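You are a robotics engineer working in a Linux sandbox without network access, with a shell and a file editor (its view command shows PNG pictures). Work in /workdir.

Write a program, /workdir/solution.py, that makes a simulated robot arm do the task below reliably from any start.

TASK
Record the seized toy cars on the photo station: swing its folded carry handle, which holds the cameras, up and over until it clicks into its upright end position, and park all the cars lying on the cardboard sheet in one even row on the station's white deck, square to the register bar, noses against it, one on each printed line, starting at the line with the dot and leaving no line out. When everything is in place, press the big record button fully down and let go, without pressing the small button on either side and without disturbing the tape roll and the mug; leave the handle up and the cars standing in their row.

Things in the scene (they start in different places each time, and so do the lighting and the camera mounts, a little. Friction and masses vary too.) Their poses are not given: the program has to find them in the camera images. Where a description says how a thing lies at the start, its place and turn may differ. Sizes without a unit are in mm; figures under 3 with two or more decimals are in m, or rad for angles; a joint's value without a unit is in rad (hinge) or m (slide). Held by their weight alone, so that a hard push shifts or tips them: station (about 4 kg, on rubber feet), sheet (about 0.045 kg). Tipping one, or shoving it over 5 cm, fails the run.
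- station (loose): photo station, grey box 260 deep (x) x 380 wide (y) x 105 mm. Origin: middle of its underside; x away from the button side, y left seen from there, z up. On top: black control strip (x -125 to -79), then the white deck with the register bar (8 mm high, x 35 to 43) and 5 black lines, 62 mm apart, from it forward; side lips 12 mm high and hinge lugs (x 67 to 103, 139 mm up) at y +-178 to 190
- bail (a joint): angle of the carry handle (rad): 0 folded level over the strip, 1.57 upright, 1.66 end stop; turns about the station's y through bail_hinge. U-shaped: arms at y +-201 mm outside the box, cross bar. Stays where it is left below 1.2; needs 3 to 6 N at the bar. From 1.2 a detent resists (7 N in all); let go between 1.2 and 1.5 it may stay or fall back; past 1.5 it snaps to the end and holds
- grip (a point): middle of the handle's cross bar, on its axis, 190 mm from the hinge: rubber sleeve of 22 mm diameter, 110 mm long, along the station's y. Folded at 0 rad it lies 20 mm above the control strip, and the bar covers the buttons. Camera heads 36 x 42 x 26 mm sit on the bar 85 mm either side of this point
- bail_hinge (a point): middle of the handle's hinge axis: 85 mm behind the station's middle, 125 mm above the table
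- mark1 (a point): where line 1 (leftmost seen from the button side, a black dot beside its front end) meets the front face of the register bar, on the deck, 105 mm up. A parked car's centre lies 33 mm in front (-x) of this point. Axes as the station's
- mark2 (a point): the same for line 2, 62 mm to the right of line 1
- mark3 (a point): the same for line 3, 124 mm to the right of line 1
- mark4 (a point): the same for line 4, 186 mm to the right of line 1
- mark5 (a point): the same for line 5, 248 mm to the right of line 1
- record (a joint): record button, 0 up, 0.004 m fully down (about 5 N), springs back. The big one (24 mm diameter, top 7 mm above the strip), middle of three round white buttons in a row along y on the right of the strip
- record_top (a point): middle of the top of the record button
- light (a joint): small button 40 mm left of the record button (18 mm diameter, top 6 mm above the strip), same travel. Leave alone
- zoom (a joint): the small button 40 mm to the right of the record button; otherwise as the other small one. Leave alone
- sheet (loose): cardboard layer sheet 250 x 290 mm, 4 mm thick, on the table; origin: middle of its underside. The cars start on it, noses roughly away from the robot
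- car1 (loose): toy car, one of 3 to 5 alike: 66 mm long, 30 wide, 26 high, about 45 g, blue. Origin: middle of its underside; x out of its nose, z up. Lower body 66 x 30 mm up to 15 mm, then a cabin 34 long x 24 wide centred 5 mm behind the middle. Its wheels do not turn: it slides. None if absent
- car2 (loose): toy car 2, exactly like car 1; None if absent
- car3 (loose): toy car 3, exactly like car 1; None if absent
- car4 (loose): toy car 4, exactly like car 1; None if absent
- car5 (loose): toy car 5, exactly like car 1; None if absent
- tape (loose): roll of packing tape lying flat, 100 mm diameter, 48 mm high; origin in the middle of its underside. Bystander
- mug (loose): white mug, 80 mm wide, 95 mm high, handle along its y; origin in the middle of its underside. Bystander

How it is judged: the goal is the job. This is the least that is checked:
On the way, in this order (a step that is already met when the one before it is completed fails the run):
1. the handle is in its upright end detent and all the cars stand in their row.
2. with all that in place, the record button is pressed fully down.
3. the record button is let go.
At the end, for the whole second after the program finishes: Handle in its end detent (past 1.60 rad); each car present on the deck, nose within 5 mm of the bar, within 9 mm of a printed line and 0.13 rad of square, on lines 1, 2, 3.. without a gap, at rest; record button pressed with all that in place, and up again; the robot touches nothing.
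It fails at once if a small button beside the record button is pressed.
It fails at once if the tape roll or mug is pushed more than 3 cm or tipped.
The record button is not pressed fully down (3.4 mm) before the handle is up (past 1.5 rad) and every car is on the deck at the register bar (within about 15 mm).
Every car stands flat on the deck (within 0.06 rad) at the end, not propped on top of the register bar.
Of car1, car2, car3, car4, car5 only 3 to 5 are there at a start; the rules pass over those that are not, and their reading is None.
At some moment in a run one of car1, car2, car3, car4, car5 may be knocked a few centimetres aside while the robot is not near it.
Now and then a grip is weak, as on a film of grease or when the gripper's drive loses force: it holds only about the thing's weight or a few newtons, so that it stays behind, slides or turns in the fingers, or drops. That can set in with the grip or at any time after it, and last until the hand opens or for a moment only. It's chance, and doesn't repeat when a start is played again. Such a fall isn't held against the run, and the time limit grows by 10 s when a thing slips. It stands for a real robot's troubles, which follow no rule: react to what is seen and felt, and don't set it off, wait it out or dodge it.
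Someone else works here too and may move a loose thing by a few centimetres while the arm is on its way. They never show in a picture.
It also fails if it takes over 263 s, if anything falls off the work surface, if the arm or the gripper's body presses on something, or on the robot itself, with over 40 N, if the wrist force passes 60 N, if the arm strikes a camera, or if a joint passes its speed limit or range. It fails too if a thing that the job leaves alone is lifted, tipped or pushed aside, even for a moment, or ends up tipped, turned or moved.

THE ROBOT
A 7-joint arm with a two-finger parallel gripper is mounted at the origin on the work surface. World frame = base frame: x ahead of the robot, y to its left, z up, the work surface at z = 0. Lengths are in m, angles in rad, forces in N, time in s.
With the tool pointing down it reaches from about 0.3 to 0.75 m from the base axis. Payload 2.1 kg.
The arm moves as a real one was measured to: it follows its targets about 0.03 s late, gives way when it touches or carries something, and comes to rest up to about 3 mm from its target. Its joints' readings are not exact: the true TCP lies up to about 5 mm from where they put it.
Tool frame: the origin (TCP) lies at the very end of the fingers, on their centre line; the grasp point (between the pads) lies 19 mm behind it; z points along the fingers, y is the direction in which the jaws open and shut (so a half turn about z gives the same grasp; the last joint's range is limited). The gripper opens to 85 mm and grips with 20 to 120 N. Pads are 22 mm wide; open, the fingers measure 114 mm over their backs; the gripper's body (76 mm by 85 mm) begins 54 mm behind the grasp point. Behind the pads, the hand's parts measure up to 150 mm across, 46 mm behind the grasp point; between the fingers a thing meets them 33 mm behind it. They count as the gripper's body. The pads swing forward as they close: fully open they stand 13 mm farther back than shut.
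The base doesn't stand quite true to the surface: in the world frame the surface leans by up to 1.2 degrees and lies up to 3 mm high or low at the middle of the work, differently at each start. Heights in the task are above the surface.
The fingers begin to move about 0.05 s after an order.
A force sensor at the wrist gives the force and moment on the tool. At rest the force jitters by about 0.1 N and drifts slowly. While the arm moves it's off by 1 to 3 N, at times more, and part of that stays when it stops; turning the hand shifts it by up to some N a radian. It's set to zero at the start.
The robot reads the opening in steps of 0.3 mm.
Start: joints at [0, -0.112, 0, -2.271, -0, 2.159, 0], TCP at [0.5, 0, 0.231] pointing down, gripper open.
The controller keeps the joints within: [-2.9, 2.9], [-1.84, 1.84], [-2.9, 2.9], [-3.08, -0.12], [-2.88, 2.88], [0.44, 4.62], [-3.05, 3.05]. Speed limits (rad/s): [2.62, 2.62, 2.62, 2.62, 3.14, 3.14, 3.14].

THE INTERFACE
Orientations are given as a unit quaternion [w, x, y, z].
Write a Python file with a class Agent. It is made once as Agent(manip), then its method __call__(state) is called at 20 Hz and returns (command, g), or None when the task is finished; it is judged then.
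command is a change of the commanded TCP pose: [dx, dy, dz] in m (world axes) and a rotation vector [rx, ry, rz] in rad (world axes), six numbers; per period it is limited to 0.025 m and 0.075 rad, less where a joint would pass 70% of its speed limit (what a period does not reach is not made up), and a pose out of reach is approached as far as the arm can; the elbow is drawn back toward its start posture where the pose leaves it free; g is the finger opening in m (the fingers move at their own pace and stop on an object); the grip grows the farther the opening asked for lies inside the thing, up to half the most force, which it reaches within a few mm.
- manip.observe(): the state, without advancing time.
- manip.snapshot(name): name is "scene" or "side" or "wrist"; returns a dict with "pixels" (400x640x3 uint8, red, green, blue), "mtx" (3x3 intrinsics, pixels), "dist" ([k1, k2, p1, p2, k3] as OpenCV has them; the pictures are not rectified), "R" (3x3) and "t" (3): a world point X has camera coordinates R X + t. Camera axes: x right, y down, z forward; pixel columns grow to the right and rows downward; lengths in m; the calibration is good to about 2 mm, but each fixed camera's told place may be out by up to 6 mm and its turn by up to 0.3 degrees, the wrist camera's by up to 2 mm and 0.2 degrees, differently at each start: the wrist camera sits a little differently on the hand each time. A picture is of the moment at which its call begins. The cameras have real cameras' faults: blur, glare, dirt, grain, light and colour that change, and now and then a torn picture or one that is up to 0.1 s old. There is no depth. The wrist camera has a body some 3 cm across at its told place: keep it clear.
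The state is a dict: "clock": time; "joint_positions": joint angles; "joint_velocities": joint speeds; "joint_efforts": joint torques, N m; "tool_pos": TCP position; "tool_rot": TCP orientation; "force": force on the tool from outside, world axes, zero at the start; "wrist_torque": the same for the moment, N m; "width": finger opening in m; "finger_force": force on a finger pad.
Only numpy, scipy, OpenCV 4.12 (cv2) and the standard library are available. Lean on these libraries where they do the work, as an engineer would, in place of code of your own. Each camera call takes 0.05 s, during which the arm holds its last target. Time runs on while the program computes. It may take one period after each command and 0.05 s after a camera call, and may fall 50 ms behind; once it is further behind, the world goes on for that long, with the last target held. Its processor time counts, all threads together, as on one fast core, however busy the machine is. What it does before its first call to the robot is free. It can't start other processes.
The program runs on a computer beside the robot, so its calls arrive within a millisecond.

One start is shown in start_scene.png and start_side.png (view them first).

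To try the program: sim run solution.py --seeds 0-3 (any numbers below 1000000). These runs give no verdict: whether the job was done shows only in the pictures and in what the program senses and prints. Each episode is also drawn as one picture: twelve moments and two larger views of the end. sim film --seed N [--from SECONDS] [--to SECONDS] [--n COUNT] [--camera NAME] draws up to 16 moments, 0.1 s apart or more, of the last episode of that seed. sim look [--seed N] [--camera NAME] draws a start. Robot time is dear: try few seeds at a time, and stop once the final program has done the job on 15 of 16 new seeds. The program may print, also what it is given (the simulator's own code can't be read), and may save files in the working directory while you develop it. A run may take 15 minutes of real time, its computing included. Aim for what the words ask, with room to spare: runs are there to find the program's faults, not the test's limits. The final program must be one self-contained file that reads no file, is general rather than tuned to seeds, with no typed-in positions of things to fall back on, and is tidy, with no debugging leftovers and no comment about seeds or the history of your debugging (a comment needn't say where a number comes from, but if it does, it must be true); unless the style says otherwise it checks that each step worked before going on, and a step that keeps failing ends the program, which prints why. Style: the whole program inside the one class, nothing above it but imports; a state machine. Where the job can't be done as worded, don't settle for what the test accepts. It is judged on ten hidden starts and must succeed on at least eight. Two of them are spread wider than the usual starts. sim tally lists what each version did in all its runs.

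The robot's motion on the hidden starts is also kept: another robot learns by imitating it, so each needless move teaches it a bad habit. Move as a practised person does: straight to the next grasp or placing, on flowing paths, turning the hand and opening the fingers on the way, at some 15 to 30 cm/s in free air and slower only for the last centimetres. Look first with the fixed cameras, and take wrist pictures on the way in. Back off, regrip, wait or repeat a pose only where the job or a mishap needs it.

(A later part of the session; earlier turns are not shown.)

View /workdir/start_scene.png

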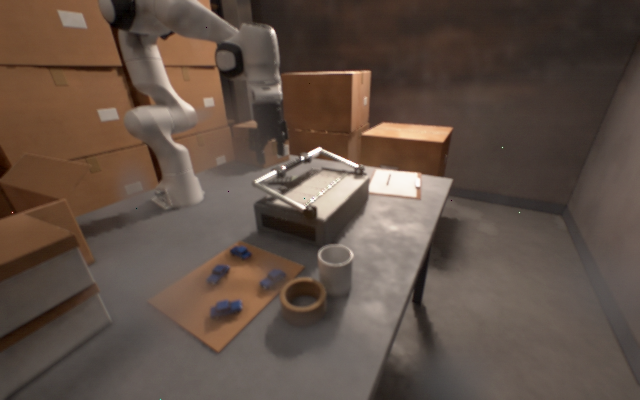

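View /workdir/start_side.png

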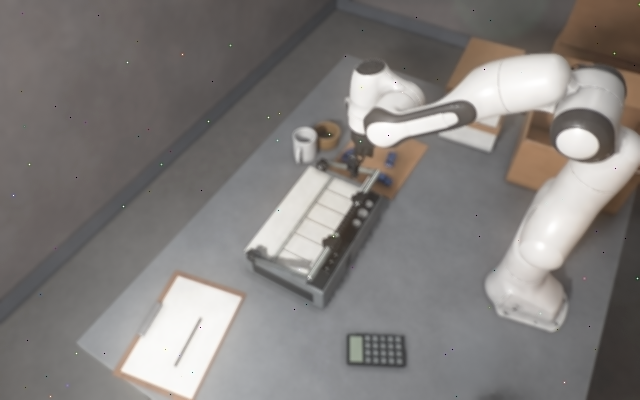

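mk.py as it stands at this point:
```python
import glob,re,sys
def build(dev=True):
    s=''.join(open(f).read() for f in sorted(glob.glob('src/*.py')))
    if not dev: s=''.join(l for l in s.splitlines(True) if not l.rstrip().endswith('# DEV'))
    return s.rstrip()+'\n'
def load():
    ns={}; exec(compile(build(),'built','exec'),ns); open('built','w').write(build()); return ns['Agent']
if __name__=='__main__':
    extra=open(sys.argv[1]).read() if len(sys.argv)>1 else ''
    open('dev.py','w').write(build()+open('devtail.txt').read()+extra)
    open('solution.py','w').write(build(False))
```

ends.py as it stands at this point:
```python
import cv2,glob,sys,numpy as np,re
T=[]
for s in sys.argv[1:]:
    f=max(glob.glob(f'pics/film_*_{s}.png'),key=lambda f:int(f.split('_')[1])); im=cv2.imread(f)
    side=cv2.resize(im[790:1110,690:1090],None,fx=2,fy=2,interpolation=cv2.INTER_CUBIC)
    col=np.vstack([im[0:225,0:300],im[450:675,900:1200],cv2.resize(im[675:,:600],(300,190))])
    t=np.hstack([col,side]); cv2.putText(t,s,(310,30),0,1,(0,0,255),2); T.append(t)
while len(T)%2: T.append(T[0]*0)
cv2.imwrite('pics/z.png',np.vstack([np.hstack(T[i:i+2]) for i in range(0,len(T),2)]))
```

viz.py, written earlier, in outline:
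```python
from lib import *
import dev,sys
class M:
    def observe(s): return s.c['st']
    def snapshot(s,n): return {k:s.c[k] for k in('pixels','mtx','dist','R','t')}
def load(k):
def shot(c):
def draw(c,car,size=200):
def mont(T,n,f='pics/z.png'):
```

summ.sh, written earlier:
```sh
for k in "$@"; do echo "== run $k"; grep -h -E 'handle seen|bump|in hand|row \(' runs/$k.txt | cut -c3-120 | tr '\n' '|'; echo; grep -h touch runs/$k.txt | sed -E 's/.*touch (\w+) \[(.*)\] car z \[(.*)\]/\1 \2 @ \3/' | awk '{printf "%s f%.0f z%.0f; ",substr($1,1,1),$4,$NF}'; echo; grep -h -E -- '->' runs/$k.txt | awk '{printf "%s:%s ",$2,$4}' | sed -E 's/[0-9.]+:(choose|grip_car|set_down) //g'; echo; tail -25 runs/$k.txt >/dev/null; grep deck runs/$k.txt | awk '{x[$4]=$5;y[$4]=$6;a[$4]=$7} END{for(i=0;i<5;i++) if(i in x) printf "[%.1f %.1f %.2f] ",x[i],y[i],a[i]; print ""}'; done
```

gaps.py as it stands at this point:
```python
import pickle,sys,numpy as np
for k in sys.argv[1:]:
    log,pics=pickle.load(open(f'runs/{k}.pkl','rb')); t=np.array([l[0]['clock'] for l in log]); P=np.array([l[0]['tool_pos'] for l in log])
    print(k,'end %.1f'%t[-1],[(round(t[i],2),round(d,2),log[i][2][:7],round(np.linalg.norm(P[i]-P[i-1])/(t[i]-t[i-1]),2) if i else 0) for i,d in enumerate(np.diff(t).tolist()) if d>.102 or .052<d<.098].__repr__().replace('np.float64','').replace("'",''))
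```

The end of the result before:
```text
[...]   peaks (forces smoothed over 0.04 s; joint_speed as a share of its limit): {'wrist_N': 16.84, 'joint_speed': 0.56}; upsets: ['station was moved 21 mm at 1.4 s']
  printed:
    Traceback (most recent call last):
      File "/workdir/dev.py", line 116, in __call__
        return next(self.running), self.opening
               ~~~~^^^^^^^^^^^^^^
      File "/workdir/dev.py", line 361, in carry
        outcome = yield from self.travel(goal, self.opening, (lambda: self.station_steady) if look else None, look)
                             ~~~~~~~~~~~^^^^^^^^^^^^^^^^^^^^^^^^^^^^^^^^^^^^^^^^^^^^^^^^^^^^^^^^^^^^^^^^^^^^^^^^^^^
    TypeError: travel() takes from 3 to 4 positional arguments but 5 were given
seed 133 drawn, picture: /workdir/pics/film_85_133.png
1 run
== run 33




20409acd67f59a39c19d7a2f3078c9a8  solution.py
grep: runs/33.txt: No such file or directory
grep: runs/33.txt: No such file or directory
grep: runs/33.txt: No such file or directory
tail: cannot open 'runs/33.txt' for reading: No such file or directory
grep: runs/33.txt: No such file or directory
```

```bash
cd /workdir && sed -i 's/ready=None, \*\*k/ready=None, *a, **k/; s/ready, \*\*k/ready, *a, **k/' inj5.txt; python3 mk.py inj5.txt; sim run dev.py --seeds 133 2>&1 | tail -30; bash summ.sh 33; python3 mk.py; md5sum solution.py
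```

```text
seed 133: ran (49.54 s, 0.29 s of it while the program computed)
  peaks (forces smoothed over 0.04 s; joint_speed as a share of its limit): {'wrist_N': 16.97, 'joint_speed': 0.6}; upsets: ['station was moved 21 mm at 1.4 s']
  printed:
    forced bump {'turn': 0, 'tilt': 0.1, 'point': (-0.0015, 0, 0.009), 'size': 0.03, 'tip': 0.003, 'opening': 0.048, 'room': 0.001}
    17.5 s: the way to a car ended bumped; trying again.
    forced bump {'turn': 0, 'tilt': 0.1, 'point': (-0.0015, 0, 0.009), 'size': 0.03, 'tip': 0.003, 'opening': 0.048, 'room': 0.001}
    24.6 s: the way to a car ended bumped; trying again.
    forced bump {'turn': 1.5707963267948966, 'tilt': 0.0, 'point': (-0.005, 0, 0.021), 'size': 0.034, 'tip': 0.0165, 'opening': 0.052000000000000005, 'room': 0.001}
    28.6 s: the way to a car ended bumped; trying again.
    Done at 48.1 s: handle up, 3 cars in their row, record pressed.
    run 33
seed 133 drawn, picture: /workdir/pics/film_86_133.png
1 run
== run 33
0.00 handle seen at 0.110 1.543|5.27 handle seen at 1.710 1.115|9.72 in hand -0.500|11.42 in hand 0.000|11.82 in hand -0.500|12.02 in hand 0.000|12.22 in hand -0.500|
T f3 z108; T f6 z104; T f3 z108; 
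0.00:reach_handle 2.92:grip_handle 3.32:swing_handle 5.27:reach_car 9.17:carry 13.27:reach_car 17.47:reach_car 24.57:reach_car 28.62:reach_car 31.17:carry 35.22:reach_car 39.37:carry 43.82:inspect 45.22:press 47.97:finish 48.12:None 
[-2.5 1.2 0.01] [4.2 0.6 -0.01] [3.3 -0.4 -0.02] 
20409acd67f59a39c19d7a2f3078c9a8  solution.py
```

```bash
cd /workdir && awk '$2>35' runs/33.txt | grep -E 'deck|touch|row|->' | cut -c1-110
```

```bash
cd /workdir && sim run solution.py --seeds 136-139 2>&1 | grep -v drawn; python3 ends.py 136 137 138 139
```

View /workdir/pics/z.png

```text
1 35.22 -> choose
1 35.22 -> reach_car
2 35.82 deck 0 -2.037 -1.158 0.010 range 0.214 share 1.000
2 35.82 deck 1 -1.897 -0.715 -0.018 range 0.223 share 0.946
1 39.12 -> grip_car
1 39.37 -> carry
2 42.62 deck 1 -2.028 1.798 -0.023 range 0.224 share 0.935
2 42.82 deck 1 -2.278 0.459 -0.012 range 0.201 share 0.955
1 43.32 -> set_down
1 43.47 touch True [-1.082 -0.119  3.14 ] car z [ -1.2   0.2 107.7]
1 43.82 -> choose
1 43.82 -> inspect
2 45.22 deck 0 -2.478 1.224 0.009 range 0.270 share 1.000
2 45.22 deck 1 -1.701 0.928 -0.005 range 0.257 share 1.000
2 45.22 deck 2 -1.359 -0.823 -0.012 range 0.260 share 1.000
1 45.22 -> press
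2 45.82 deck 1 4.244 0.565 -0.008 range 0.340 share 0.905
2 45.82 deck 2 3.276 -0.393 -0.018 range 0.320 share 1.000
1 46.72 row 0 (-0.700 0.100 5.700 -0.300 -0.100) True
1 46.72 row 1 (1.200 -0.100 -0.800 0.100 0.300) True
1 46.72 row 2 (0.900 -0.700 -0.300 -0.100 0.400) True
1 47.97 -> finish
1 48.12 row 0 (-0.700 0.900 -1.400 0.500 0.000) True
1 48.12 row 1 (-0.900 0.400 2.000 0.300 0.100) True
1 48.12 row 2 (-0.900 0.400 -4.300 -0.100 -0.000) True
1 48.12 -> None
```

```text
seed 136: ran (44.93 s, 0.33 s of it while the program computed)
  peaks (forces smoothed over 0.04 s; joint_speed as a share of its limit): {'wrist_N': 18.52, 'joint_speed': 0.57}; upsets: ['station was moved 29 mm at 2.4 s']
  printed:
    Done at 43.6 s: handle up, 4 cars in their row, record pressed.
seed 137: ran (41.86 s, 0.31 s of it while the program computed)
  peaks (forces smoothed over 0.04 s; joint_speed as a share of its limit): {'wrist_N': 17.31, 'joint_speed': 0.63}; upsets: ['station was moved 26 mm at 0.9 s']
  printed:
    Done at 40.5 s: handle up, 4 cars in their row, record pressed.
seed 138: ran (31.41 s, 0.36 s of it while the program computed)
  peaks (forces smoothed over 0.04 s; joint_speed as a share of its limit): {'wrist_N': 17.33, 'joint_speed': 0.65}
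  printed:
    Done at 30.1 s: handle up, 3 cars in their row, record pressed.
seed 139: ran (52.89 s, 0.64 s of it while the program computed)
  peaks (forces smoothed over 0.04 s; joint_speed as a share of its limit): {'wrist_N': 14.03, 'joint_speed': 0.7}; upsets: ['car5 knocked at 29.7 s']
  printed:
    Done at 51.5 s: handle up, 5 cars in their row, record pressed.
4 run
```

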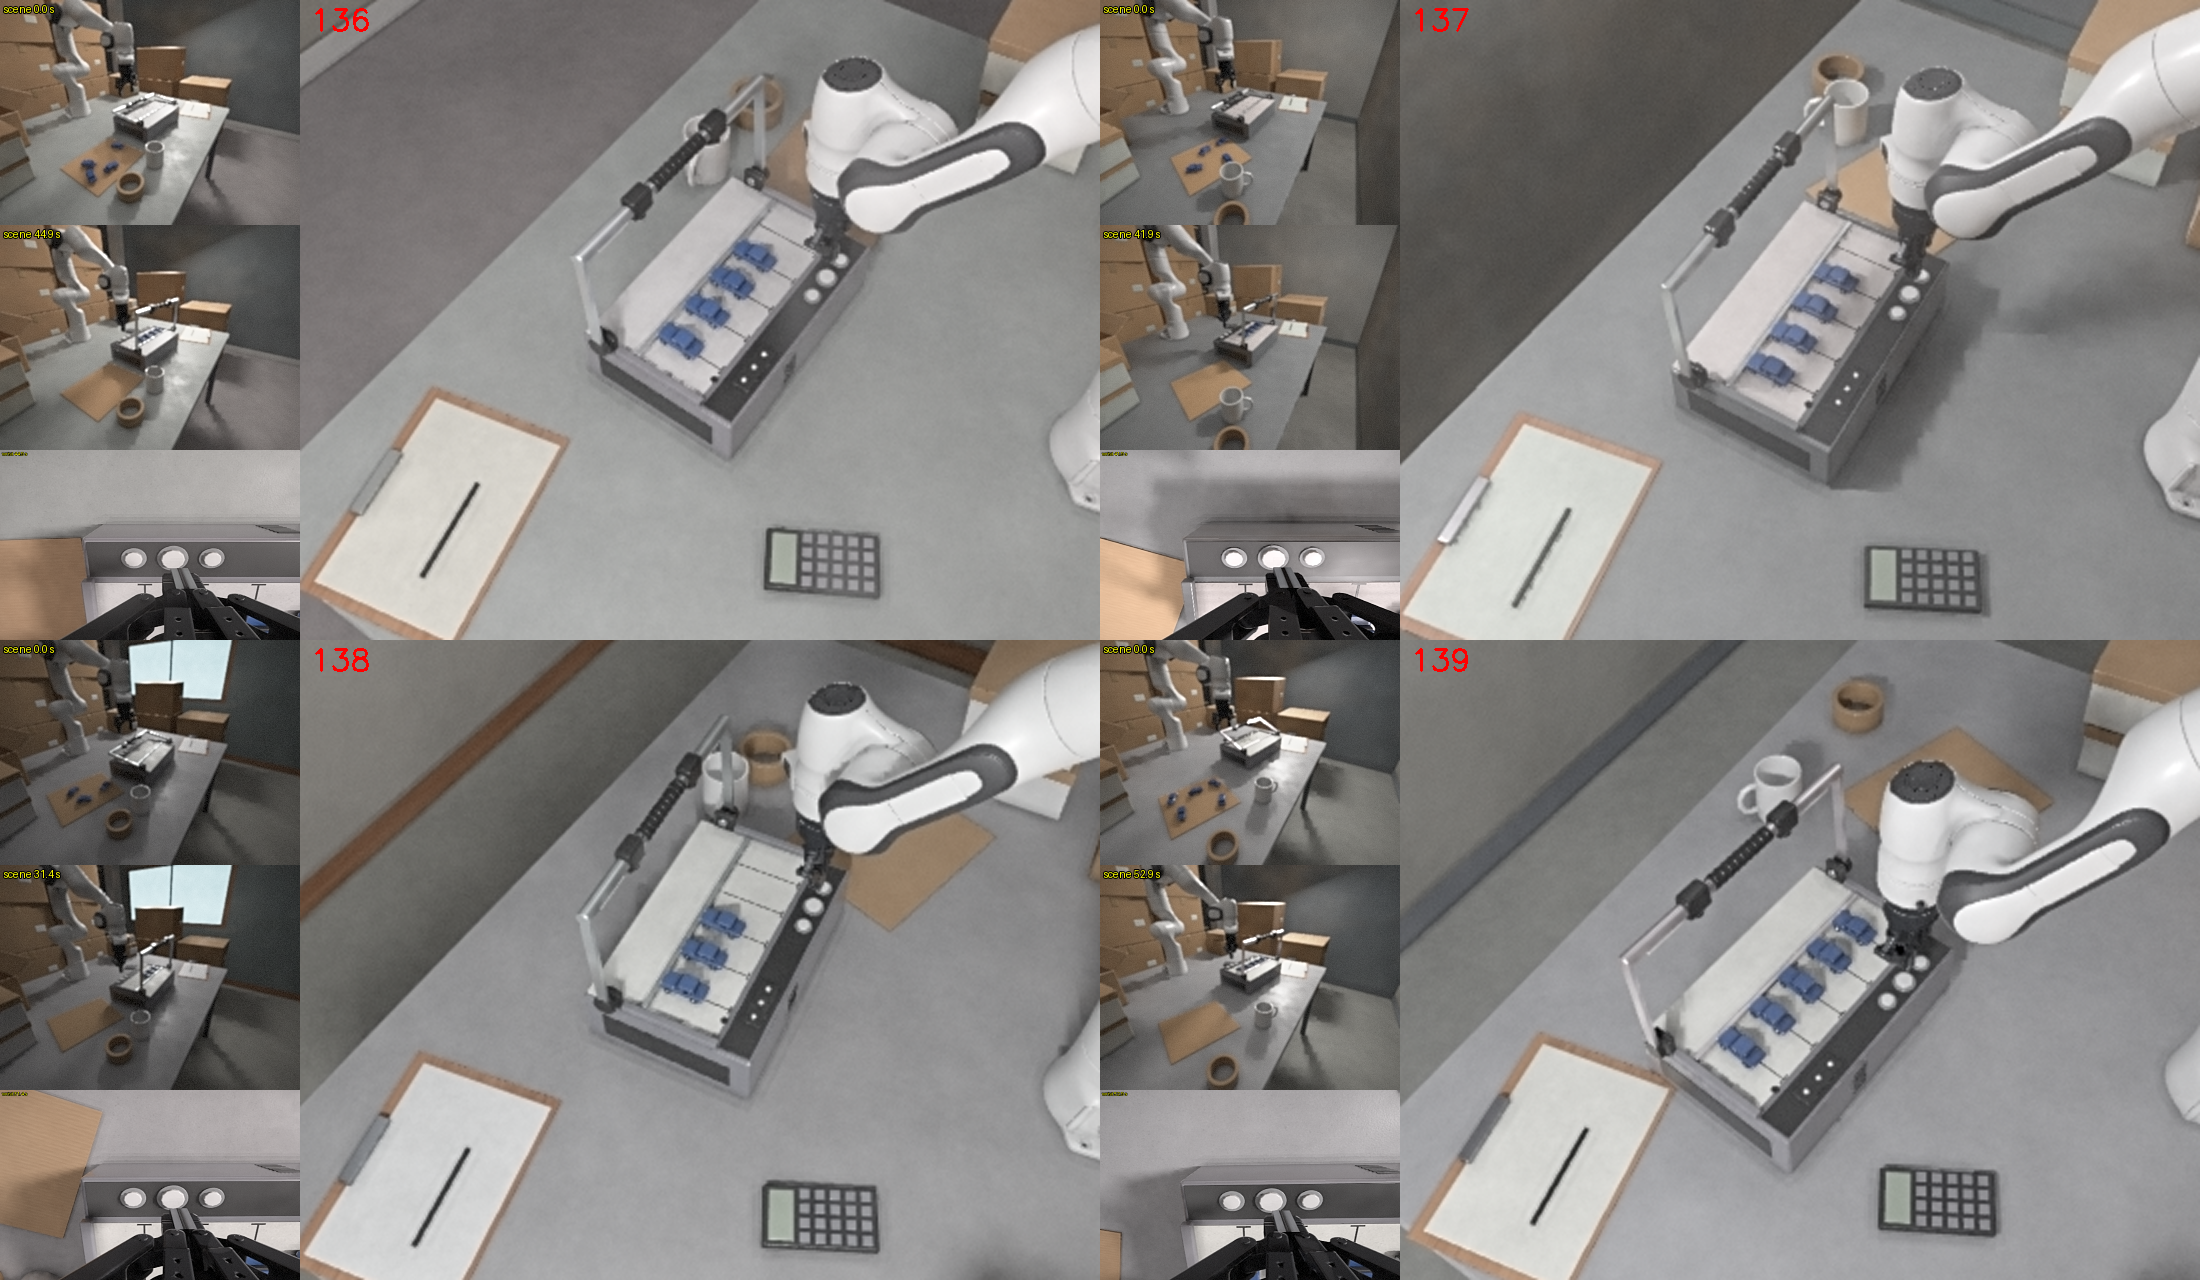

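```bash
cd /workdir && sim run solution.py --seeds 140-143 2>&1 | grep -v drawn; python3 ends.py 140 141 142 143
```

View /workdir/pics/z.png

```text
seed 140: ran (41.25 s, 0.45 s of it while the program computed)
  peaks (forces smoothed over 0.04 s; joint_speed as a share of its limit): {'wrist_N': 15.61, 'joint_speed': 0.62}; upsets: ['station was moved 17 mm at 2.5 s', 'car3 knocked at 23.8 s']
  printed:
    28.6 s: the row is not in order; trying again.
    35.1 s: the row is not in order; trying again.
    35.6 s: the car is not as it was; trying again.
    Done at 39.9 s: handle up, 3 cars in their row, record pressed.
seed 141: ran (46.13 s, 0.63 s of it while the program computed)
  peaks (forces smoothed over 0.04 s; joint_speed as a share of its limit): {'wrist_N': 16.8, 'joint_speed': 0.51}; upsets: ['station was moved 33 mm at 2.7 s']
  printed:
    4.4 s: the fingers missed the handle; trying again.
    Done at 44.8 s: handle up, 4 cars in their row, record pressed.
seed 142: ran (56.33 s, 0.47 s of it while the program computed)
  peaks (forces smoothed over 0.04 s; joint_speed as a share of its limit): {'wrist_N': 15.69, 'joint_speed': 0.55}
  printed:
    50.5 s: the row has been disturbed; trying again.
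    Done at 55.0 s: handle up, 5 cars in their row, record pressed.
seed 143: ran (31.73 s, 0.83 s of it while the program computed)
  peaks (forces smoothed over 0.04 s; joint_speed as a share of its limit): {'wrist_N': 12.98, 'joint_speed': 0.54}
  printed:
    23.3 s: no car can be grasped where it lies; trying again.
    27.6 s: a sighted car could not be made out; trying again.
    27.6 s: no car can be grasped where it lies; trying again.
    30.4 s: a sighted car could not be made out; trying again.
    Giving up at 30.4 s: no car can be grasped where it lies, 3 times.
4 run
```

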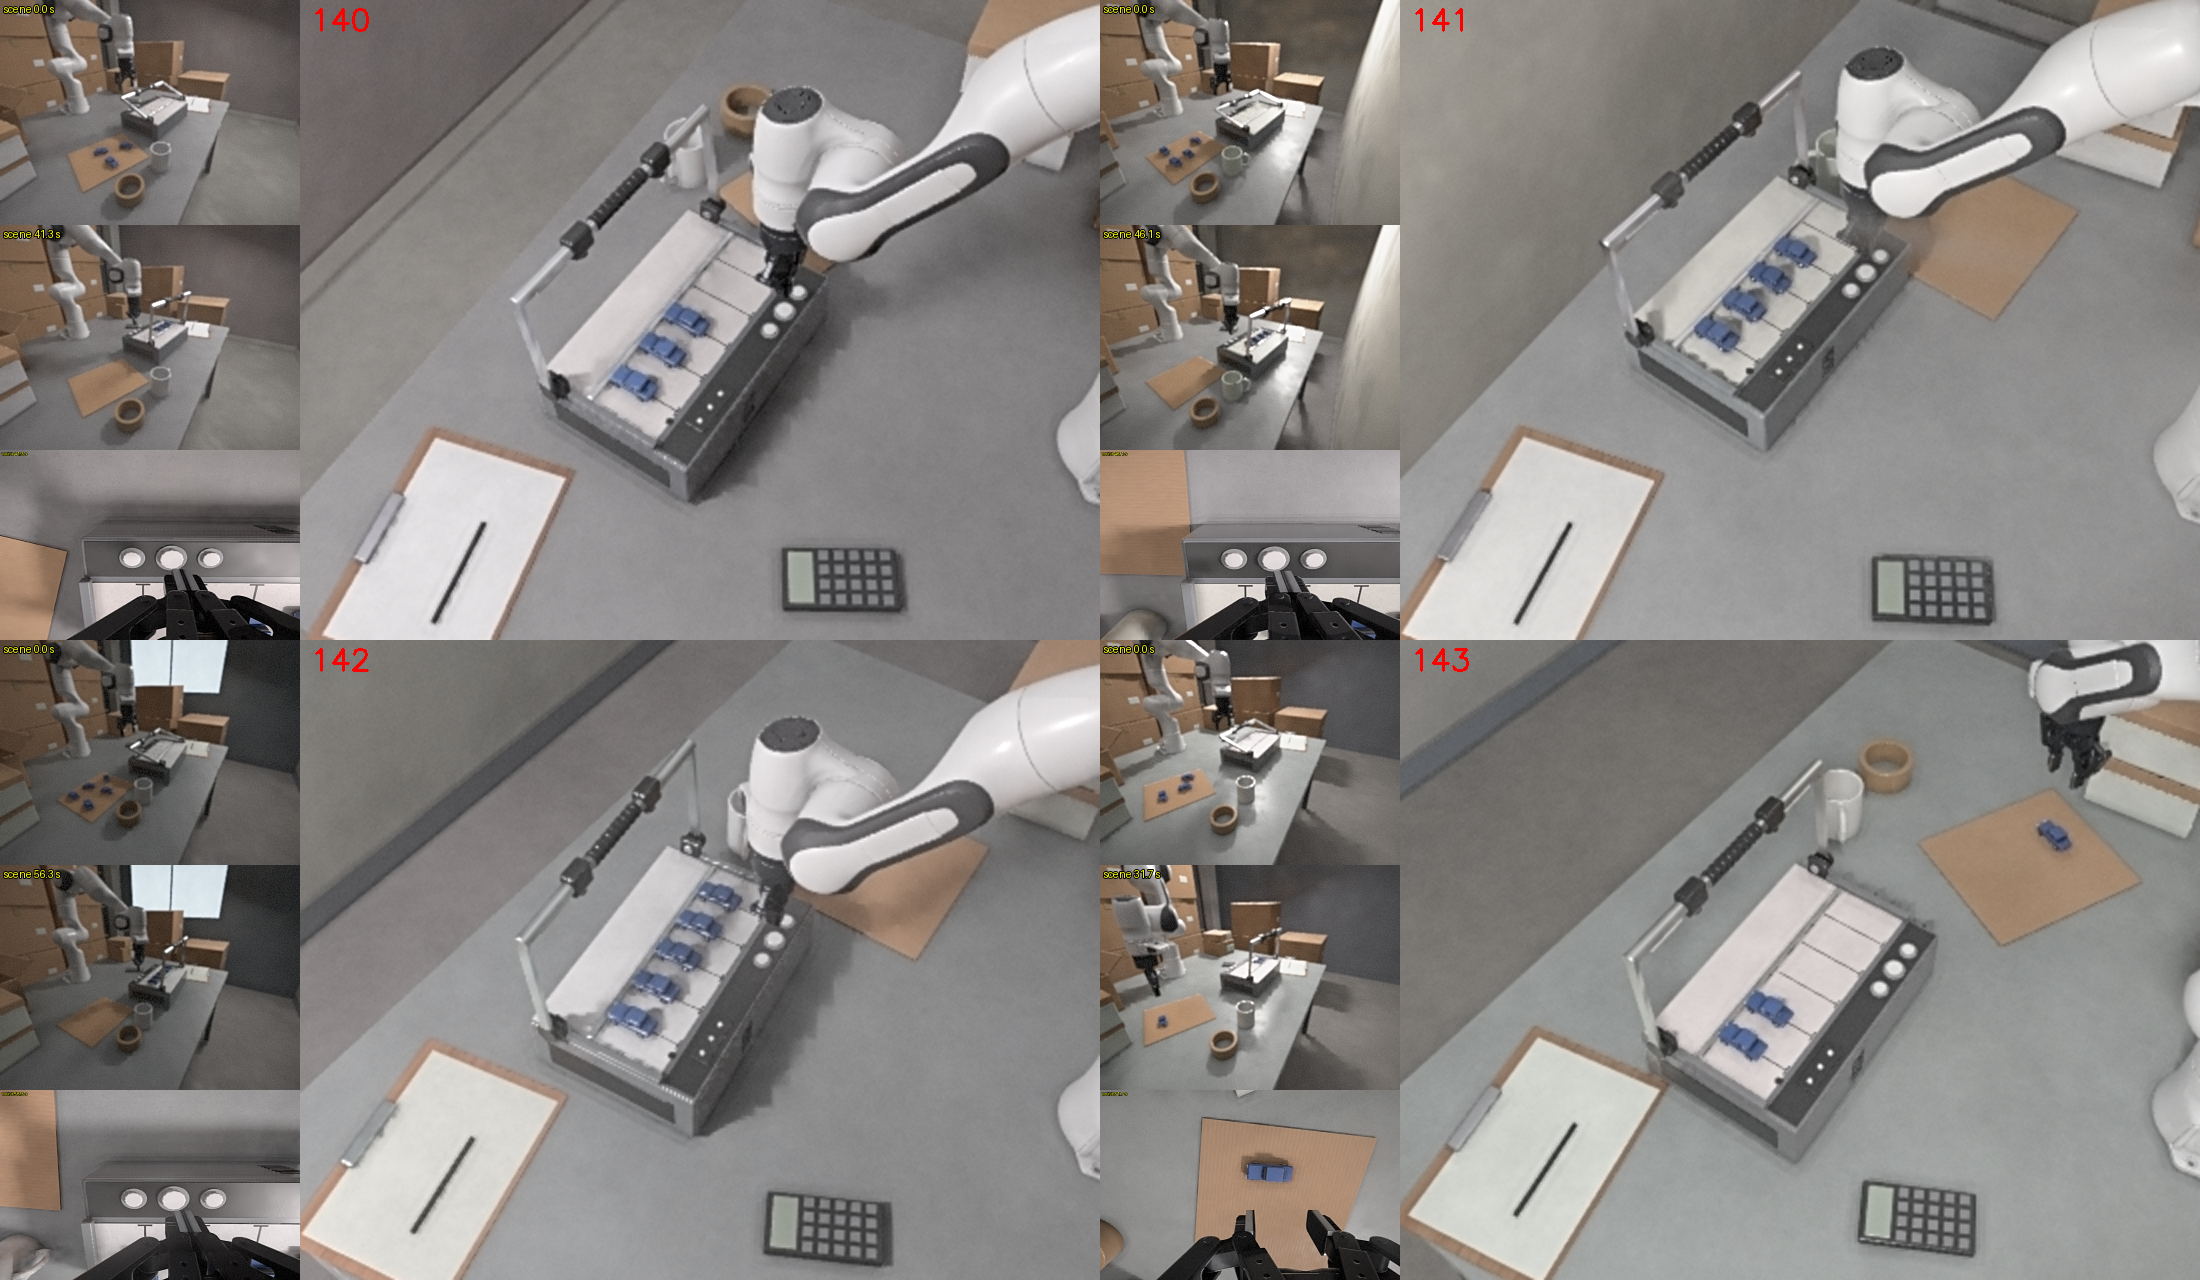

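```bash
cd /workdir && sim run dev.py --seeds 143 2>&1 | grep -v drawn; sim run dev.py --seeds 142 2>&1 | grep -v drawn; sim run dev.py --seeds 140 2>&1 | grep -v drawn; head -3 runs/34.txt | cut -c1-400;  awk '$2>17' runs/34.txt | grep -v slide | cut -c1-220 | head -70; sed -n '/def find_bystanders/,$p' src/e_station.py
```

```text
seed 143: ran (29.57 s, 0.42 s of it while the program computed)
  peaks (forces smoothed over 0.04 s; joint_speed as a share of its limit): {'wrist_N': 12.92, 'joint_speed': 0.54}
  printed:
    21.0 s: no car can be grasped where it lies; trying again.
    25.2 s: a sighted car could not be made out; trying again.
    25.2 s: no car can be grasped where it lies; trying again.
    28.1 s: a sighted car could not be made out; trying again.
    Giving up at 28.1 s: no car can be grasped where it lies, 3 times.
    run 34
1 run
seed 142: ran (55.11 s, 0.31 s of it while the program computed)
  peaks (forces smoothed over 0.04 s; joint_speed as a share of its limit): {'wrist_N': 15.66, 'joint_speed': 0.55}
  printed:
    33.1 s: a car slipped out of the fingers; trying again.
    Done at 53.7 s: handle up, 5 cars in their row, record pressed.
    run 35
1 run
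seed 140: ran (47.58 s, 0.28 s of it while the program computed)
  peaks (forces smoothed over 0.04 s; joint_speed as a share of its limit): {'wrist_N': 15.8, 'joint_speed': 0.56}; upsets: ['station was moved 17 mm at 2.2 s', 'car3 knocked at 23.8 s']
  printed:
    25.8 s: the way with a car ended bumped; trying again.
    26.4 s: the way with a car ended changed; trying again.
    Done at 46.1 s: handle up, 3 cars in their row, record pressed.
    run 36
1 run
1 0.00 handle seen at 0.290 1.655
1 0.00 station [0.562 0.205 0.   ] 0.036 (([ 0.74  -0.164] 0.050 0.095) ([ 0.416 -0.308] 0.052 0.048)) ([ 0.398 -0.196  0.017] [ 0.454 -0.257  0.017] [ 0.411 -0.342  0.02 ])
1 0.00 -> reach_handle
2 17.43 in hand 0.500
2 17.43 look None () 2
2 18.98 in hand -0.500
2 18.98 look ([559.2 206.5   5.7] 0.032 False 1.660) () 2
2 19.53 in hand -0.500
2 19.53 deck 0 1.873 0.955 0.011 range 0.282 share 0.905
2 19.53 look ([560.7 208.2   3.4] 0.029 True 1.660) () 2
2 19.73 in hand -0.500
2 19.73 deck 0 0.669 0.539 -0.008 range 0.272 share 0.905
2 19.73 look ([561.1 209.2   2.8] 0.026 True 1.660) () 2
2 19.93 in hand -0.500
2 19.93 look ([560.8 209.5   2.6] 0.034 True 1.660) () 2
1 20.48 -> set_down
1 20.63 touch True [-0.693 -0.227  2.844] car z [ -1.6  61.8 108. ]
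1 21.03 -> choose
1 21.03 -> view_car
1 21.03 plan (0 0) slack 17.924 len 0.695 rooms [ 3.5 99.4] goal [ 0.418 -0.347  0.147  0.     0.     0.035]
2 21.58 deck 1 0.542 0.735 0.007 range 0.232 share 0.953
2 21.58 look ([561.2 209.9   2.3] 0.036 True 1.660) () 3
2 22.98 look None () 3
2 23.38 look None () 3
2 23.58 look None () 3
2 23.78 look None () 3
2 23.98 look None () 3
2 24.18 look None () 3
2 24.38 look None () 3
2 24.58 look None () 3
2 24.78 look None () 3
2 24.98 look None () 3
2 25.18 look None () 3
1 25.18 -> choose
1 25.18 -> view_car
1 25.18 plan (0 0) slack 83.436 len 0.000 rooms [99.4 99.4] goal [ 0.418 -0.347  0.147  0.     0.     1.235]
2 25.52 look None () 3
2 25.73 look None () 3
2 25.93 look None () 3
2 26.12 look None () 3
2 26.32 look None () 3
2 26.52 look None () 3
2 26.73 look None () 3
2 26.93 look None () 3
2 27.12 look None () 3
2 27.32 look None () 3
2 27.52 look None () 3
2 27.73 look None () 3
2 27.93 look None () 3
2 28.12 look None () 3
1 28.12 -> choose
1 28.12 -> None
    def find_bystanders(self, shots):
        """The white mug and the brown tape roll, as (middle, radius, height), from their round rims."""
        cell = 0.004
        xs, ys = np.arange(0.2, 0.95, cell), np.arange(-0.7, 0.7, cell)
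        u, v = np.mgrid[-18:19, -18:19] * cell
        doubled = 2 * np.arctan2(v, u)

        def around(image, radius, width, pattern=1.0):
            ring = np.exp(-0.5 * ((np.hypot(u, v) - radius) / width) ** 2)
            return cv2.filter2D(image, -1, np.float32(ring / ring.sum() * pattern))

        def roundness(image, radius):
            gx, gy = np.gradient(image)
            norm = gx ** 2 + gy ** 2 + 0.02 ** 2
            return (around((gx ** 2 - gy ** 2) / norm, radius, 0.003, np.cos(doubled))
                    + around(2 * gx * gy / norm, radius, 0.003, np.sin(doubled)))

        def mug(light, blue, tint):
            return roundness(light, 0.038) * (1 - around(abs(tint), 0.036, 0.002))

        def tape(light, blue, tint):
            rim, outside = around(np.maximum(tint, 0), 0.044, 0.002), around(np.maximum(tint, 0), 0.064, 0.004)
            return (roundness(blue, 0.05) + roundness(light, 0.039) + rim - outside) * rim

        found = []
        for likeness, radius, height in ((mug, 0.05, 0.095), (tape, 0.052, 0.048)):
            score = 0.0
            for shot in shots:
                light, blue = (cv2.GaussianBlur(self.rectify(shot, shot[channel], xs, ys, height), (0, 0), 0.6)
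                               for channel in ("light", "blue"))
                like = np.maximum(likeness(light, blue, np.clip((np.median(blue) - blue) / 0.4, -1, 1)), 0)
                score = score + cv2.dilate(like, np.ones((3, 3))) + 0.3 * like
            i, j = np.unravel_index(score.argmax(), score.shape)
            self.__dict__.setdefault('scores', []).append(score)  # DEV
            found.append((np.array([xs[i], ys[j]]), radius, height))
        return found
```

```bash
cd /workdir && cat > t31.py <<'E'
from viz import *
import os
if not os.path.exists('first.pkl'):
    F={}
    for k in range(37):
        log,pics=pickle.load(open(f'runs/{k}.pkl','rb'))
        F[k]=[dict(p,pixels=cv2.imdecode(p['pixels'],1)) for p in pics[:2]]
    pickle.dump(F,open('first.pkl','wb'))
F=pickle.load(open('first.pkl','rb'))
xs, ys = np.arange(0.2, 0.95, .004), np.arange(-0.7, 0.7, .004)
X,Y=np.meshgrid(xs,ys,indexing='ij')
for k,P in F.items():
    S=[shot(c) for c in P]; a.scores=[]; b=a.find_bystanders(S); o=[]
    for (m,_,_),s in zip(b,a.scores):
        s2=np.where(np.hypot(X-m[0],Y-m[1])>.05,s,0); i=np.unravel_index(s2.argmax(),s.shape)
        o.append(f'{m} {s.max():.2f} | {X[i]:.2f} {Y[i]:.2f} {s2.max():.2f}')
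    print(k,o)
    if k==int(sys.argv[1]):
        T=[np.stack([a.rectify(s,np.ascontiguousarray(s['pixels'][...,c]),xs,ys,.048) for c in range(3)],-1) for s in S]+[np.repeat(np.clip(a.scores[1]*200,0,255).astype(np.uint8)[...,None],3,2)]
        mont([cv2.resize(t[:,:220],None,fx=3,fy=3) for t in T],3)
E
python3 t31.py 34; ls; ls pics | grep -c look
```

View /workdir/pics/z.png

```text
0 ['[ 0.74 -0.23] 1.23 | 0.76 -0.60 0.92', '[ 0.8 -0.4] 4.08 | 0.54 -0.19 1.87']
1 ['[ 0.74 -0.15] 1.73 | 0.82 -0.44 0.71', '[ 0.76 -0.32] 4.05 | 0.44 -0.11 1.49']
2 ['[ 0.83 -0.22] 1.84 | 0.78 -0.14 0.91', '[ 0.87 -0.4 ] 3.50 | 0.84 -0.36 1.43']
3 ['[ 0.76 -0.19] 1.70 | 0.44 -0.45 0.83', '[ 0.72 -0.34] 3.23 | 0.51 -0.18 1.62']
4 ['[ 0.74 -0.15] 1.73 | 0.82 -0.44 0.71', '[ 0.76 -0.32] 4.05 | 0.44 -0.11 1.49']
5 ['[ 0.74 -0.23] 1.23 | 0.76 -0.60 0.92', '[ 0.8 -0.4] 4.08 | 0.54 -0.19 1.87']
6 ['[ 0.76 -0.2 ] 1.77 | 0.78 -0.60 0.84', '[ 0.74 -0.32] 2.34 | 0.20 0.70 1.77']
7 ['[ 0.74 -0.15] 1.73 | 0.82 -0.44 0.71', '[ 0.76 -0.32] 4.05 | 0.44 -0.11 1.49']
8 ['[ 0.72 -0.18] 1.70 | 0.35 0.48 0.85', '[ 0.76 -0.31] 3.74 | 0.48 -0.22 1.69']
9 ['[ 0.76 -0.21] 1.66 | 0.28 0.41 0.78', '[ 0.74 -0.32] 3.61 | 0.48 -0.10 1.73']
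10 ['[ 0.78 -0.22] 1.48 | 0.28 0.41 0.81', '[ 0.78 -0.36] 3.36 | 0.55 -0.41 1.51']
11 ['[ 0.72 -0.18] 1.70 | 0.35 0.48 0.87', '[ 0.76 -0.31] 3.75 | 0.48 -0.22 1.69']
12 ['[ 0.78 -0.22] 1.49 | 0.28 0.41 0.81', '[ 0.78 -0.36] 3.34 | 0.55 -0.41 1.52']
13 ['[ 0.75 -0.21] 1.67 | 0.27 0.40 0.79', '[ 0.74 -0.32] 3.60 | 0.48 -0.10 1.70']
14 ['[ 0.76 -0.2 ] 1.77 | 0.78 -0.60 0.84', '[ 0.74 -0.32] 2.34 | 0.20 0.70 1.77']
15 ['[ 0.72 -0.16] 1.65 | 0.29 0.42 0.87', '[ 0.72 -0.33] 3.04 | 0.50 -0.34 1.36']
16 ['[ 0.76 -0.17] 1.56 | 0.76 -0.58 0.85', '[ 0.86 -0.3 ] 3.63 | 0.51 -0.14 2.10']
17 ['[ 0.87 -0.24] 1.75 | 0.27 0.41 0.96', '[ 0.76 -0.31] 3.58 | 0.72 -0.25 1.67']
18 ['[ 0.72 -0.19] 1.67 | 0.29 0.42 0.94', '[ 0.75 -0.36] 3.50 | 0.45 -0.30 1.61']
19 ['[ 0.87 -0.24] 1.75 | 0.27 0.41 0.97', '[ 0.76 -0.31] 3.59 | 0.72 -0.25 1.67']
20 ['[ 0.72 -0.19] 1.67 | 0.29 0.42 0.94', '[ 0.75 -0.36] 3.50 | 0.45 -0.30 1.61']
21 ['[ 0.75 -0.15] 1.67 | 0.36 -0.43 0.98', '[ 0.76 -0.28] 4.73 | 0.52 -0.30 2.24']
22 ['[ 0.79 -0.14] 1.69 | 0.37 -0.59 0.98', '[ 0.76 -0.32] 4.82 | 0.45 -0.30 1.76']
23 ['[ 0.75 -0.16] 1.69 | 0.37 -0.43 0.86', '[ 0.62 -0.44] 2.64 | 0.49 -0.19 1.51']
24 ['[ 0.75 -0.16] 1.69 | 0.37 -0.43 0.86', '[ 0.62 -0.44] 2.64 | 0.49 -0.19 1.51']
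25 ['[ 0.75 -0.22] 1.62 | 0.42 -0.51 0.84', '[ 0.79 -0.35] 4.36 | 0.53 -0.26 1.94']
26 ['[ 0.75 -0.22] 1.62 | 0.42 -0.51 0.84', '[ 0.79 -0.35] 4.36 | 0.53 -0.26 1.94']
27 ['[ 0.79 -0.18] 1.76 | 0.76 -0.11 0.86', '[ 0.85 -0.29] 3.51 | 0.56 -0.28 1.31']
28 ['[ 0.84 -0.17] 1.75 | 0.63 0.41 0.93', '[ 0.75 -0.33] 3.98 | 0.59 -0.30 1.46']
29 ['[ 0.71 -0.14] 1.84 | 0.55 0.00 0.89', '[ 0.75 -0.36] 3.11 | 0.51 -0.21 1.53']
30 ['[ 0.79 -0.18] 1.76 | 0.76 -0.11 0.86', '[ 0.85 -0.29] 3.51 | 0.56 -0.28 1.31']
31 ['[ 0.71 -0.14] 1.83 | 0.56 -0.00 0.86', '[ 0.75 -0.36] 3.06 | 0.46 -0.34 1.53']
32 ['[ 0.84 -0.17] 1.75 | 0.63 0.41 0.93', '[ 0.75 -0.33] 3.98 | 0.59 -0.30 1.46']
33 ['[ 0.79 -0.18] 1.76 | 0.76 -0.11 0.86', '[ 0.85 -0.29] 3.51 | 0.56 -0.28 1.31']
34 ['[ 0.74 -0.16] 1.51 | 0.41 -0.52 0.81', '[ 0.42 -0.31] 1.49 | 0.74 -0.32 1.30']
35 ['[ 0.7  -0.15] 1.66 | 0.79 -0.55 0.78', '[ 0.72 -0.28] 2.61 | 0.47 -0.28 1.57']
36 ['[ 0.8  -0.18] 1.84 | 0.36 -0.55 0.83', '[ 0.78 -0.34] 4.22 | 0.51 -0.34 1.37']
built
data
dev.py
devtail.txt
ed.py
ends.py
first.pkl
gaps.py
inj1.txt
inj2.txt
inj3.txt
inj4.txt
inj5.txt
lib.py
mk.py
mont.py
pics
plot.py
probe0.py
probe1.py
prof.py
runs
solution.py
src
start_scene.png
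start_side.png
summ.sh
t1.py
t10.py
t11.py
t12.py
t13.py
t14.py
t15.py
t16.py
t17.py
t18.py
t19.py
t2.py
t20.py
t21.py
t22.py
t23.py
t24.py
t25.py
t26.py
t27.py
t3.py
t30.py
t31.py
t4.py
t5.py
t6.py
t7.py
t8.py
t9.py
viz.py
z.py
1
```

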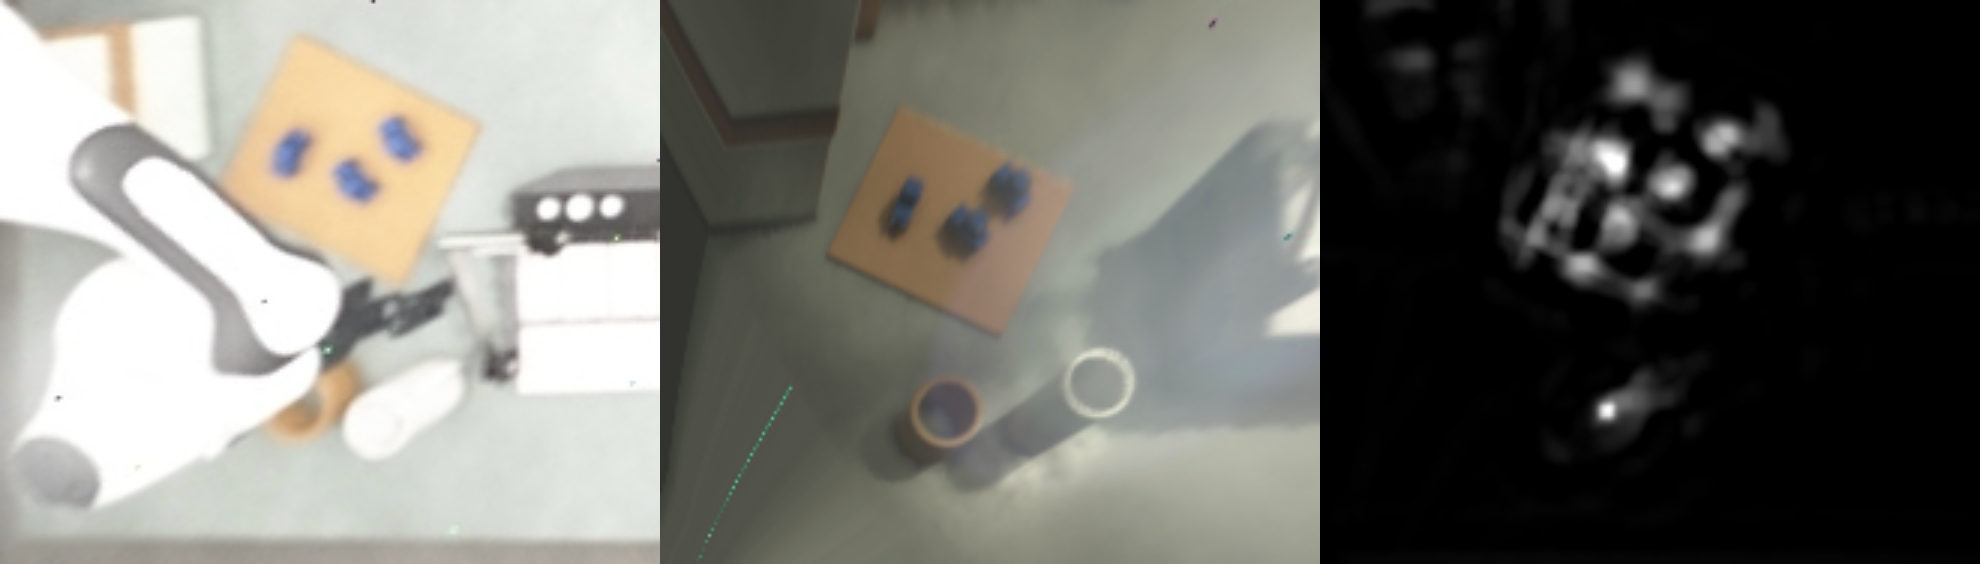

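```bash
cd /workdir && cat > t32.py <<'E'
from viz import *
F=pickle.load(open('first.pkl','rb'))
cell=.004; xs, ys = np.arange(0.2, 0.95, cell), np.arange(-0.7, 0.7, cell)
X,Y=np.meshgrid(xs,ys,indexing='ij'); u, v = np.mgrid[-28:29, -28:29] * cell; doubled = 2 * np.arctan2(v, u)
def around(image, radius, width, pattern=1.0):
    ring = np.exp(-0.5 * ((np.hypot(u, v) - radius) / width) ** 2)
    return cv2.filter2D(image, -1, np.float32(ring / ring.sum() * pattern))
def roundness(image, radius):
    gx, gy = np.gradient(image); norm = gx ** 2 + gy ** 2 + 0.02 ** 2
    return (around((gx ** 2 - gy ** 2) / norm, radius, 0.003, np.cos(doubled)) + around(2 * gx * gy / norm, radius, 0.003, np.sin(doubled)))
def variants(light,blue,tint):
    br=np.maximum(tint,0); rim,out,far=around(br,.044,.002),around(br,.064,.004),around(br,.09,.008)
    rb,rl=roundness(blue,.05),roundness(light,.039); p=lambda x:np.maximum(x,0)
    base=p((rb+rl+rim-out)*rim)
    return [base, base*p(1-far/(rim+1e-3)), base*p(1-1.5*far/(rim+1e-3)), base*p(1-out/(rim+1e-3)), p(rb+rl)*p(rim-far), p(rb+rl)*p(rim-out),p(rb+rl)*p(rim-1.5*far), p(rb+rl)*p(rim-out-far)]
R=[];seen=set()
for k,P in F.items():
    S=[shot(c) for c in P]; a.scores=[]; m=a.find_bystanders(S)[1][0] if k!=34 else np.array([.744,-.316])
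    key=tuple((m*50).round())
    sc=0
    for s in S:
        light, blue = (cv2.GaussianBlur(a.rectify(s, s[ch], xs, ys, .048), (0, 0), 0.6) for ch in ("light", "blue"))
        V=variants(light,blue,np.clip((np.median(blue) - blue) / 0.4, -1, 1))
        sc=sc+np.array([cv2.dilate(l,np.ones((3,3)))+.3*l for l in V])
    d=np.hypot(X-m[0],Y-m[1]); R.append(sc[:,d<.015].max(1)/sc[:,d>.07].max(1))
R=np.array(R); print(R.min(0),np.percentile(R,10,0),np.median(R,0),R[34],sep='\n')
E
python3 t32.py; ls data | head -20; ls data | wc -l; cat t27.py | head -20
```

```bash
cd /workdir && awk '$2>21 && $2<46' runs/36.txt | grep -v -E 'slide|in hand' | cut -c1-200 | head -120;  grep row runs/35.txt; sim film --seed 140 --from 20 --to 21 --n 1 >/dev/null; ls -t pics/film*140* 
```

```text
[0.87 0.87 0.61 1.04 1.   1.17 0.71 0.39]
[1.7  2.12 2.52 2.77 2.37 3.22 2.59 3.95]
[2.18 3.55 4.74 3.86 3.62 4.64 4.75 9.66]
[0.87 1.7  2.72 2.02 2.34 3.45 4.1  6.09]
p0_0.pkl
p0_1.pkl
p0_2.pkl
p0_3.pkl
p0_4.pkl
p0_5.pkl
p0_6.pkl
p0_7.pkl
p0_8.pkl
p0_9.pkl
p1_0.pkl
p1_1.pkl
12
from viz import *
n=0
for k in (6,7,9,13,14,16,21,22):
    log,pics=load(k)
    for c in pics:
        if c.get('station') is None: continue
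        s=None
        for car in c['cars']:
            if car['slot'] is None: continue
            s=s or shot(c); a.station=c['station']; a.handle=1.66
            if c.get('held'): a.draw_car(s,s['hand'],s['tool']@c['held']['in_hand'],.007,1.)
            if a.exposure(s,car['frame'])>.9:
                f=a.fit_resting(s,car['middle'],car['yaw'],0,car['ground'],True); n+=1
                if f['pitch']: print(k,round(c['time'],1),car['slot'],round(f['pitch'],2),round(f['share'],2),(f['middle']-car['middle'])*1e3)
print(n)
```

```text
2 21.16 look None () 3
2 21.56 look None ((T [ 527.3 -257.5   25. ] 1.016 0 1.000 1.473 S None)) 3
2 21.76 look None ((T [ 526.9 -257.1   25.2] 1.009 0 1.000 1.473 S None)) 3
2 21.96 look None ((T [ 526.7 -255.8   24.2] 1.010 0 1.000 1.473 S None)) 3
1 22.51 -> grip_car
1 22.76 grip 27.730 60.355 [ 0.68  -1.541  0.186] q7 -1.677 err [ 0.471  0.188  1.748  1.928 -0.989  1.947] ground 11.155
1 22.76 -> carry
1 22.76 plan (0 0) slack 9.584 len 0.603 rooms [5.7 4.4] goal [ 0.592  0.169  0.116 -0.003 -0.098 -0.063]
2 23.31 look None () 2
2 24.36 look ([593.7 169.   -0.1] -0.071 True 1.660) () 2
2 24.76 deck 2 -4.784 23.003 0.034 range 0.265 share 0.846
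2 24.76 look ([597.3 168.2   0.9] -0.096 False 1.660) () 2
2 24.96 look ([594.2 169.6   0.9] -0.083 True 1.660) () 1
2 25.16 deck 0 -0.751 0.851 0.027 range 0.261 share 0.964
2 25.16 look ([594.7 169.    1.3] -0.070 True 1.660) () 1
1 25.26 bump [-0.1 -0.5  8.2] 0.028
1 25.76 -> carry
1 25.76 plan (0 0) slack 2.840 len 0.150 rooms [56.5  4.3] goal [ 0.596  0.231  0.115 -0.011 -0.106 -0.068]
2 25.91 deck 0 -1.236 0.477 0.016 range 0.274 share 0.964
2 25.91 look ([594.7 169.6   1.6] -0.068 True 1.660) () 1
2 26.11 deck 0 -2.011 -0.311 -0.015 range 0.266 share 0.893
2 26.11 look ([594.6 170.2   1.9] -0.073 True 1.660) () 1
2 26.36 deck 2 -1.423 23.078 0.004 range 0.250 share 0.913
2 26.36 look ([594.7 169.9   1.1] -0.076 True 1.660) (( [597.4 193.  119.1] -0.072 0 0.913 0.895 - None)) 2
1 26.36 -> carry
1 26.36 plan (0 0) slack 16.535 len 0.625 rooms [49.4 27. ] goal [ 0.535 -0.242  0.036  0.087 -0.054  1.011]
1 29.26 -> set_down
1 30.31 touch True [-1.3  0.7  5. ] car z [ -35.8 -429.1    8.4]
1 30.96 -> choose
1 30.96 -> reach_car
1 30.96 plan (0.020 0) slack 2.152 len 0.542 rooms [28.   6.7] goal [ 0.596  0.193  0.11  -0.007 -0.1   -0.072]
2 31.46 look None (( [ 536.6 -239.1   21.1] 0.987 0 0.957 0.940 - None)) 3
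2 32.26 look ([595.8 169.2  -1.2] -0.087 True 1.660) () 3
2 32.66 deck 2 -0.623 22.642 0.028 range 0.253 share 1.000
2 32.66 look ([594.5 169.6   0.2] -0.086 True 1.660) ((T [598.1 192.  118.2] -0.058 0 1.000 1.827 S None)) 3
2 32.91 deck 2 -0.674 22.318 0.007 range 0.238 share 0.907
2 32.91 deck 0 -1.479 -0.337 -0.007 range 0.273 share 0.929
2 32.91 look ([594.7 169.7   1.4] -0.070 True 1.660) ((T [597.6 192.2 119.3] -0.062 0 0.907 1.827 S None)) 3
2 33.11 deck 2 -0.402 23.360 0.021 range 0.218 share 1.000
2 33.11 deck 0 -0.829 0.927 0.027 range 0.253 share 1.000
2 33.11 look ([594.9 169.3   1.1] -0.068 True 1.660) ((T [597.6 193.  119. ] -0.047 0 1.000 1.827 S None)) 3
1 33.71 -> grip_car
1 33.96 grip 28.320 63.014 [ 0.099  0.324 -0.85 ] q7 0.448 err [ 0.375 -0.097 -0.058 -1.551 -0.811 -0.37 ] ground 105.970
1 33.96 -> carry
1 33.96 plan (0 0) slack 2.000 len 0.127 rooms [-0.4  4.3] goal [ 0.596  0.232  0.113 -0.012 -0.106 -0.068]
1 35.11 -> set_down
1 35.41 touch True [0.164 0.044 3.1  ] car z [ -1.4  61.9 104.5]
1 35.86 -> choose
1 35.86 -> reach_car
1 35.86 plan (0 0) slack 13.209 len 0.639 rooms [3.6 9.9] goal [ 0.536 -0.24   0.012  0.083 -0.055  0.987]
2 36.46 deck 0 -0.579 0.972 0.014 range 0.241 share 1.000
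2 36.46 deck 1 -0.402 1.118 0.034 range 0.221 share 0.953
2 36.46 look ([594. 169.   1.] -0.065 True 1.660) () 3
2 37.61 look None ((T [ 539.8 -242.    19.5] 1.036 0 0.967 2.396 S None)) 3
2 38.01 look None ((T [ 536.5 -242.4   23.5] 1.019 0 0.978 2.396 S None)) 3
2 38.21 look None ((T [ 535.9 -241.5   23.3] 1.007 0 1.000 2.396 S None)) 3
2 38.41 look None ((T [ 535.7 -240.8   23.2] 1.009 0 0.977 2.396 S None)) 3
1 38.96 -> grip_car
1 39.21 grip 28.025 61.112 [ 0.514 -1.604  0.383] q7 -1.642 err [ 0.51   0.145  1.234  1.956 -0.943  1.951] ground 10.174
1 39.21 -> carry
1 39.21 plan (0 0) slack 9.379 len 0.587 rooms [5.9 4.4] goal [ 0.592  0.169  0.115 -0.003 -0.099 -0.064]
2 39.76 look None () 2
2 40.76 look ([594.8 170.2  -1.8] -0.075 True 1.660) () 2
2 41.16 deck 1 -6.005 0.137 0.037 range 0.283 share 0.759
2 41.16 look ([596.9 168.3   1. ] -0.095 True 1.660) () 2
2 41.36 deck 1 -2.151 -0.492 0.001 range 0.255 share 0.893
2 41.36 look ([593.9 169.7   1.3] -0.083 True 1.660) () 2
2 41.56 deck 0 -0.530 1.118 0.029 range 0.259 share 0.964
2 41.56 look ([594.4 169.    1.1] -0.069 True 1.660) () 2
1 42.11 -> set_down
1 42.26 touch True [-0.799 -0.468  3.532] car z [ -1.9  -0.  107.2]
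1 42.61 -> choose
1 42.61 -> inspect
1 42.61 plan (0 0) slack 11.521 len 0.136 rooms [ 3.5 42.6] goal [ 0.593  0.157  0.206 -0.003 -0.003 -0.069]
2 43.26 deck 0 -1.668 -0.548 -0.012 range 0.267 share 0.929
2 43.26 deck 1 0.698 1.129 0.002 range 0.242 share 0.906
2 43.26 deck 2 -0.914 -0.407 -0.001 range 0.224 share 0.927
2 43.26 look ([593.5 169.8   2.2] -0.068 True 1.660) () 3
1 43.26 -> press
1 43.26 plan (0 0) slack 2.000 len 0.248 rooms [56.3 -0.5] goal [ 0.483  0.082  0.12   0.002  0.007 -0.068]
2 43.81 deck 0 0.021 0.462 0.027 range 0.369 share 0.955
2 43.81 deck 1 0.577 0.363 0.015 range 0.338 share 1.000
2 43.81 look ([594.4 170.1   2. ] -0.067 True 1.660) () 3
2 44.01 look ([594.5 169.8   2.2] -0.069 True 1.660) () 3
2 44.21 look ([593.8 169.3   3.4] -0.070 True 1.660) () 3
1 44.71 row 0 (-1.000 -0.400 0.100 0.100 -0.400) True
1 44.71 row 1 (-0.200 0.900 2.500 0.500 -0.500) True
1 44.71 row 2 (0.400 1.400 -2.300 0.000 -0.400) True
2 44.71 press [-105.   -95.7  116.6] 0.000
2 44.81 press [-104.9  -95.7  116.6] 0.250
2 44.86 press [-105.1  -95.7  116.3] 0.300
2 44.91 press [-105.3  -95.8  115.5] 0.790
2 44.96 press [-105.4  -95.8  114.1] -0.171
2 45.01 press [-105.5  -95.8  112.4] 0.284
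2 45.06 press [-105.4  -95.8  110.7] 0.341
2 45.11 press [-105.3  -95.7  109.3] 1.203
2 45.16 press [-105.3  -95.8  108.5] 2.088
2 45.21 press [-105.4  -95.7  108. ] 3.171
2 45.26 press [-105.4  -95.8  107.6] 3.510
2 45.31 press [-105.4  -95.8  106.9] 4.218
2 45.36 press [-105.4  -95.8  105.9] 4.738
2 45.41 press [-105.3  -95.7  105.4] 14.162
2 45.46 press [-105.4  -95.8  105.5] 10.496
1 45.96 -> finish
1 52.06 row 0 (0.200 0.100 -1.100 0.100 -0.100) True
1 52.06 row 1 (-0.000 -0.100 -1.500 0.000 -0.100) True
1 52.06 row 2 (-0.100 0.000 0.000 0.100 0.200) True
1 52.06 row 3 (0.100 -0.300 -5.300 0.300 1.600) True
1 52.06 row 4 (-0.500 2.100 -7.600 0.400 -0.500) True
1 53.66 row 0 (-0.400 0.100 0.700 -0.100 -0.000) True
1 53.66 row 1 (-0.300 -0.100 -0.300 -0.100 -0.000) True
1 53.66 row 2 (-0.000 -0.100 -0.200 -0.100 -0.200) True
1 53.66 row 3 (-0.500 -0.100 2.600 0.100 -0.300) True
1 53.66 row 4 (0.300 -0.100 0.200 -0.200 -0.000) True
pics/film_97_140.png
pics/film_94_140.png
```

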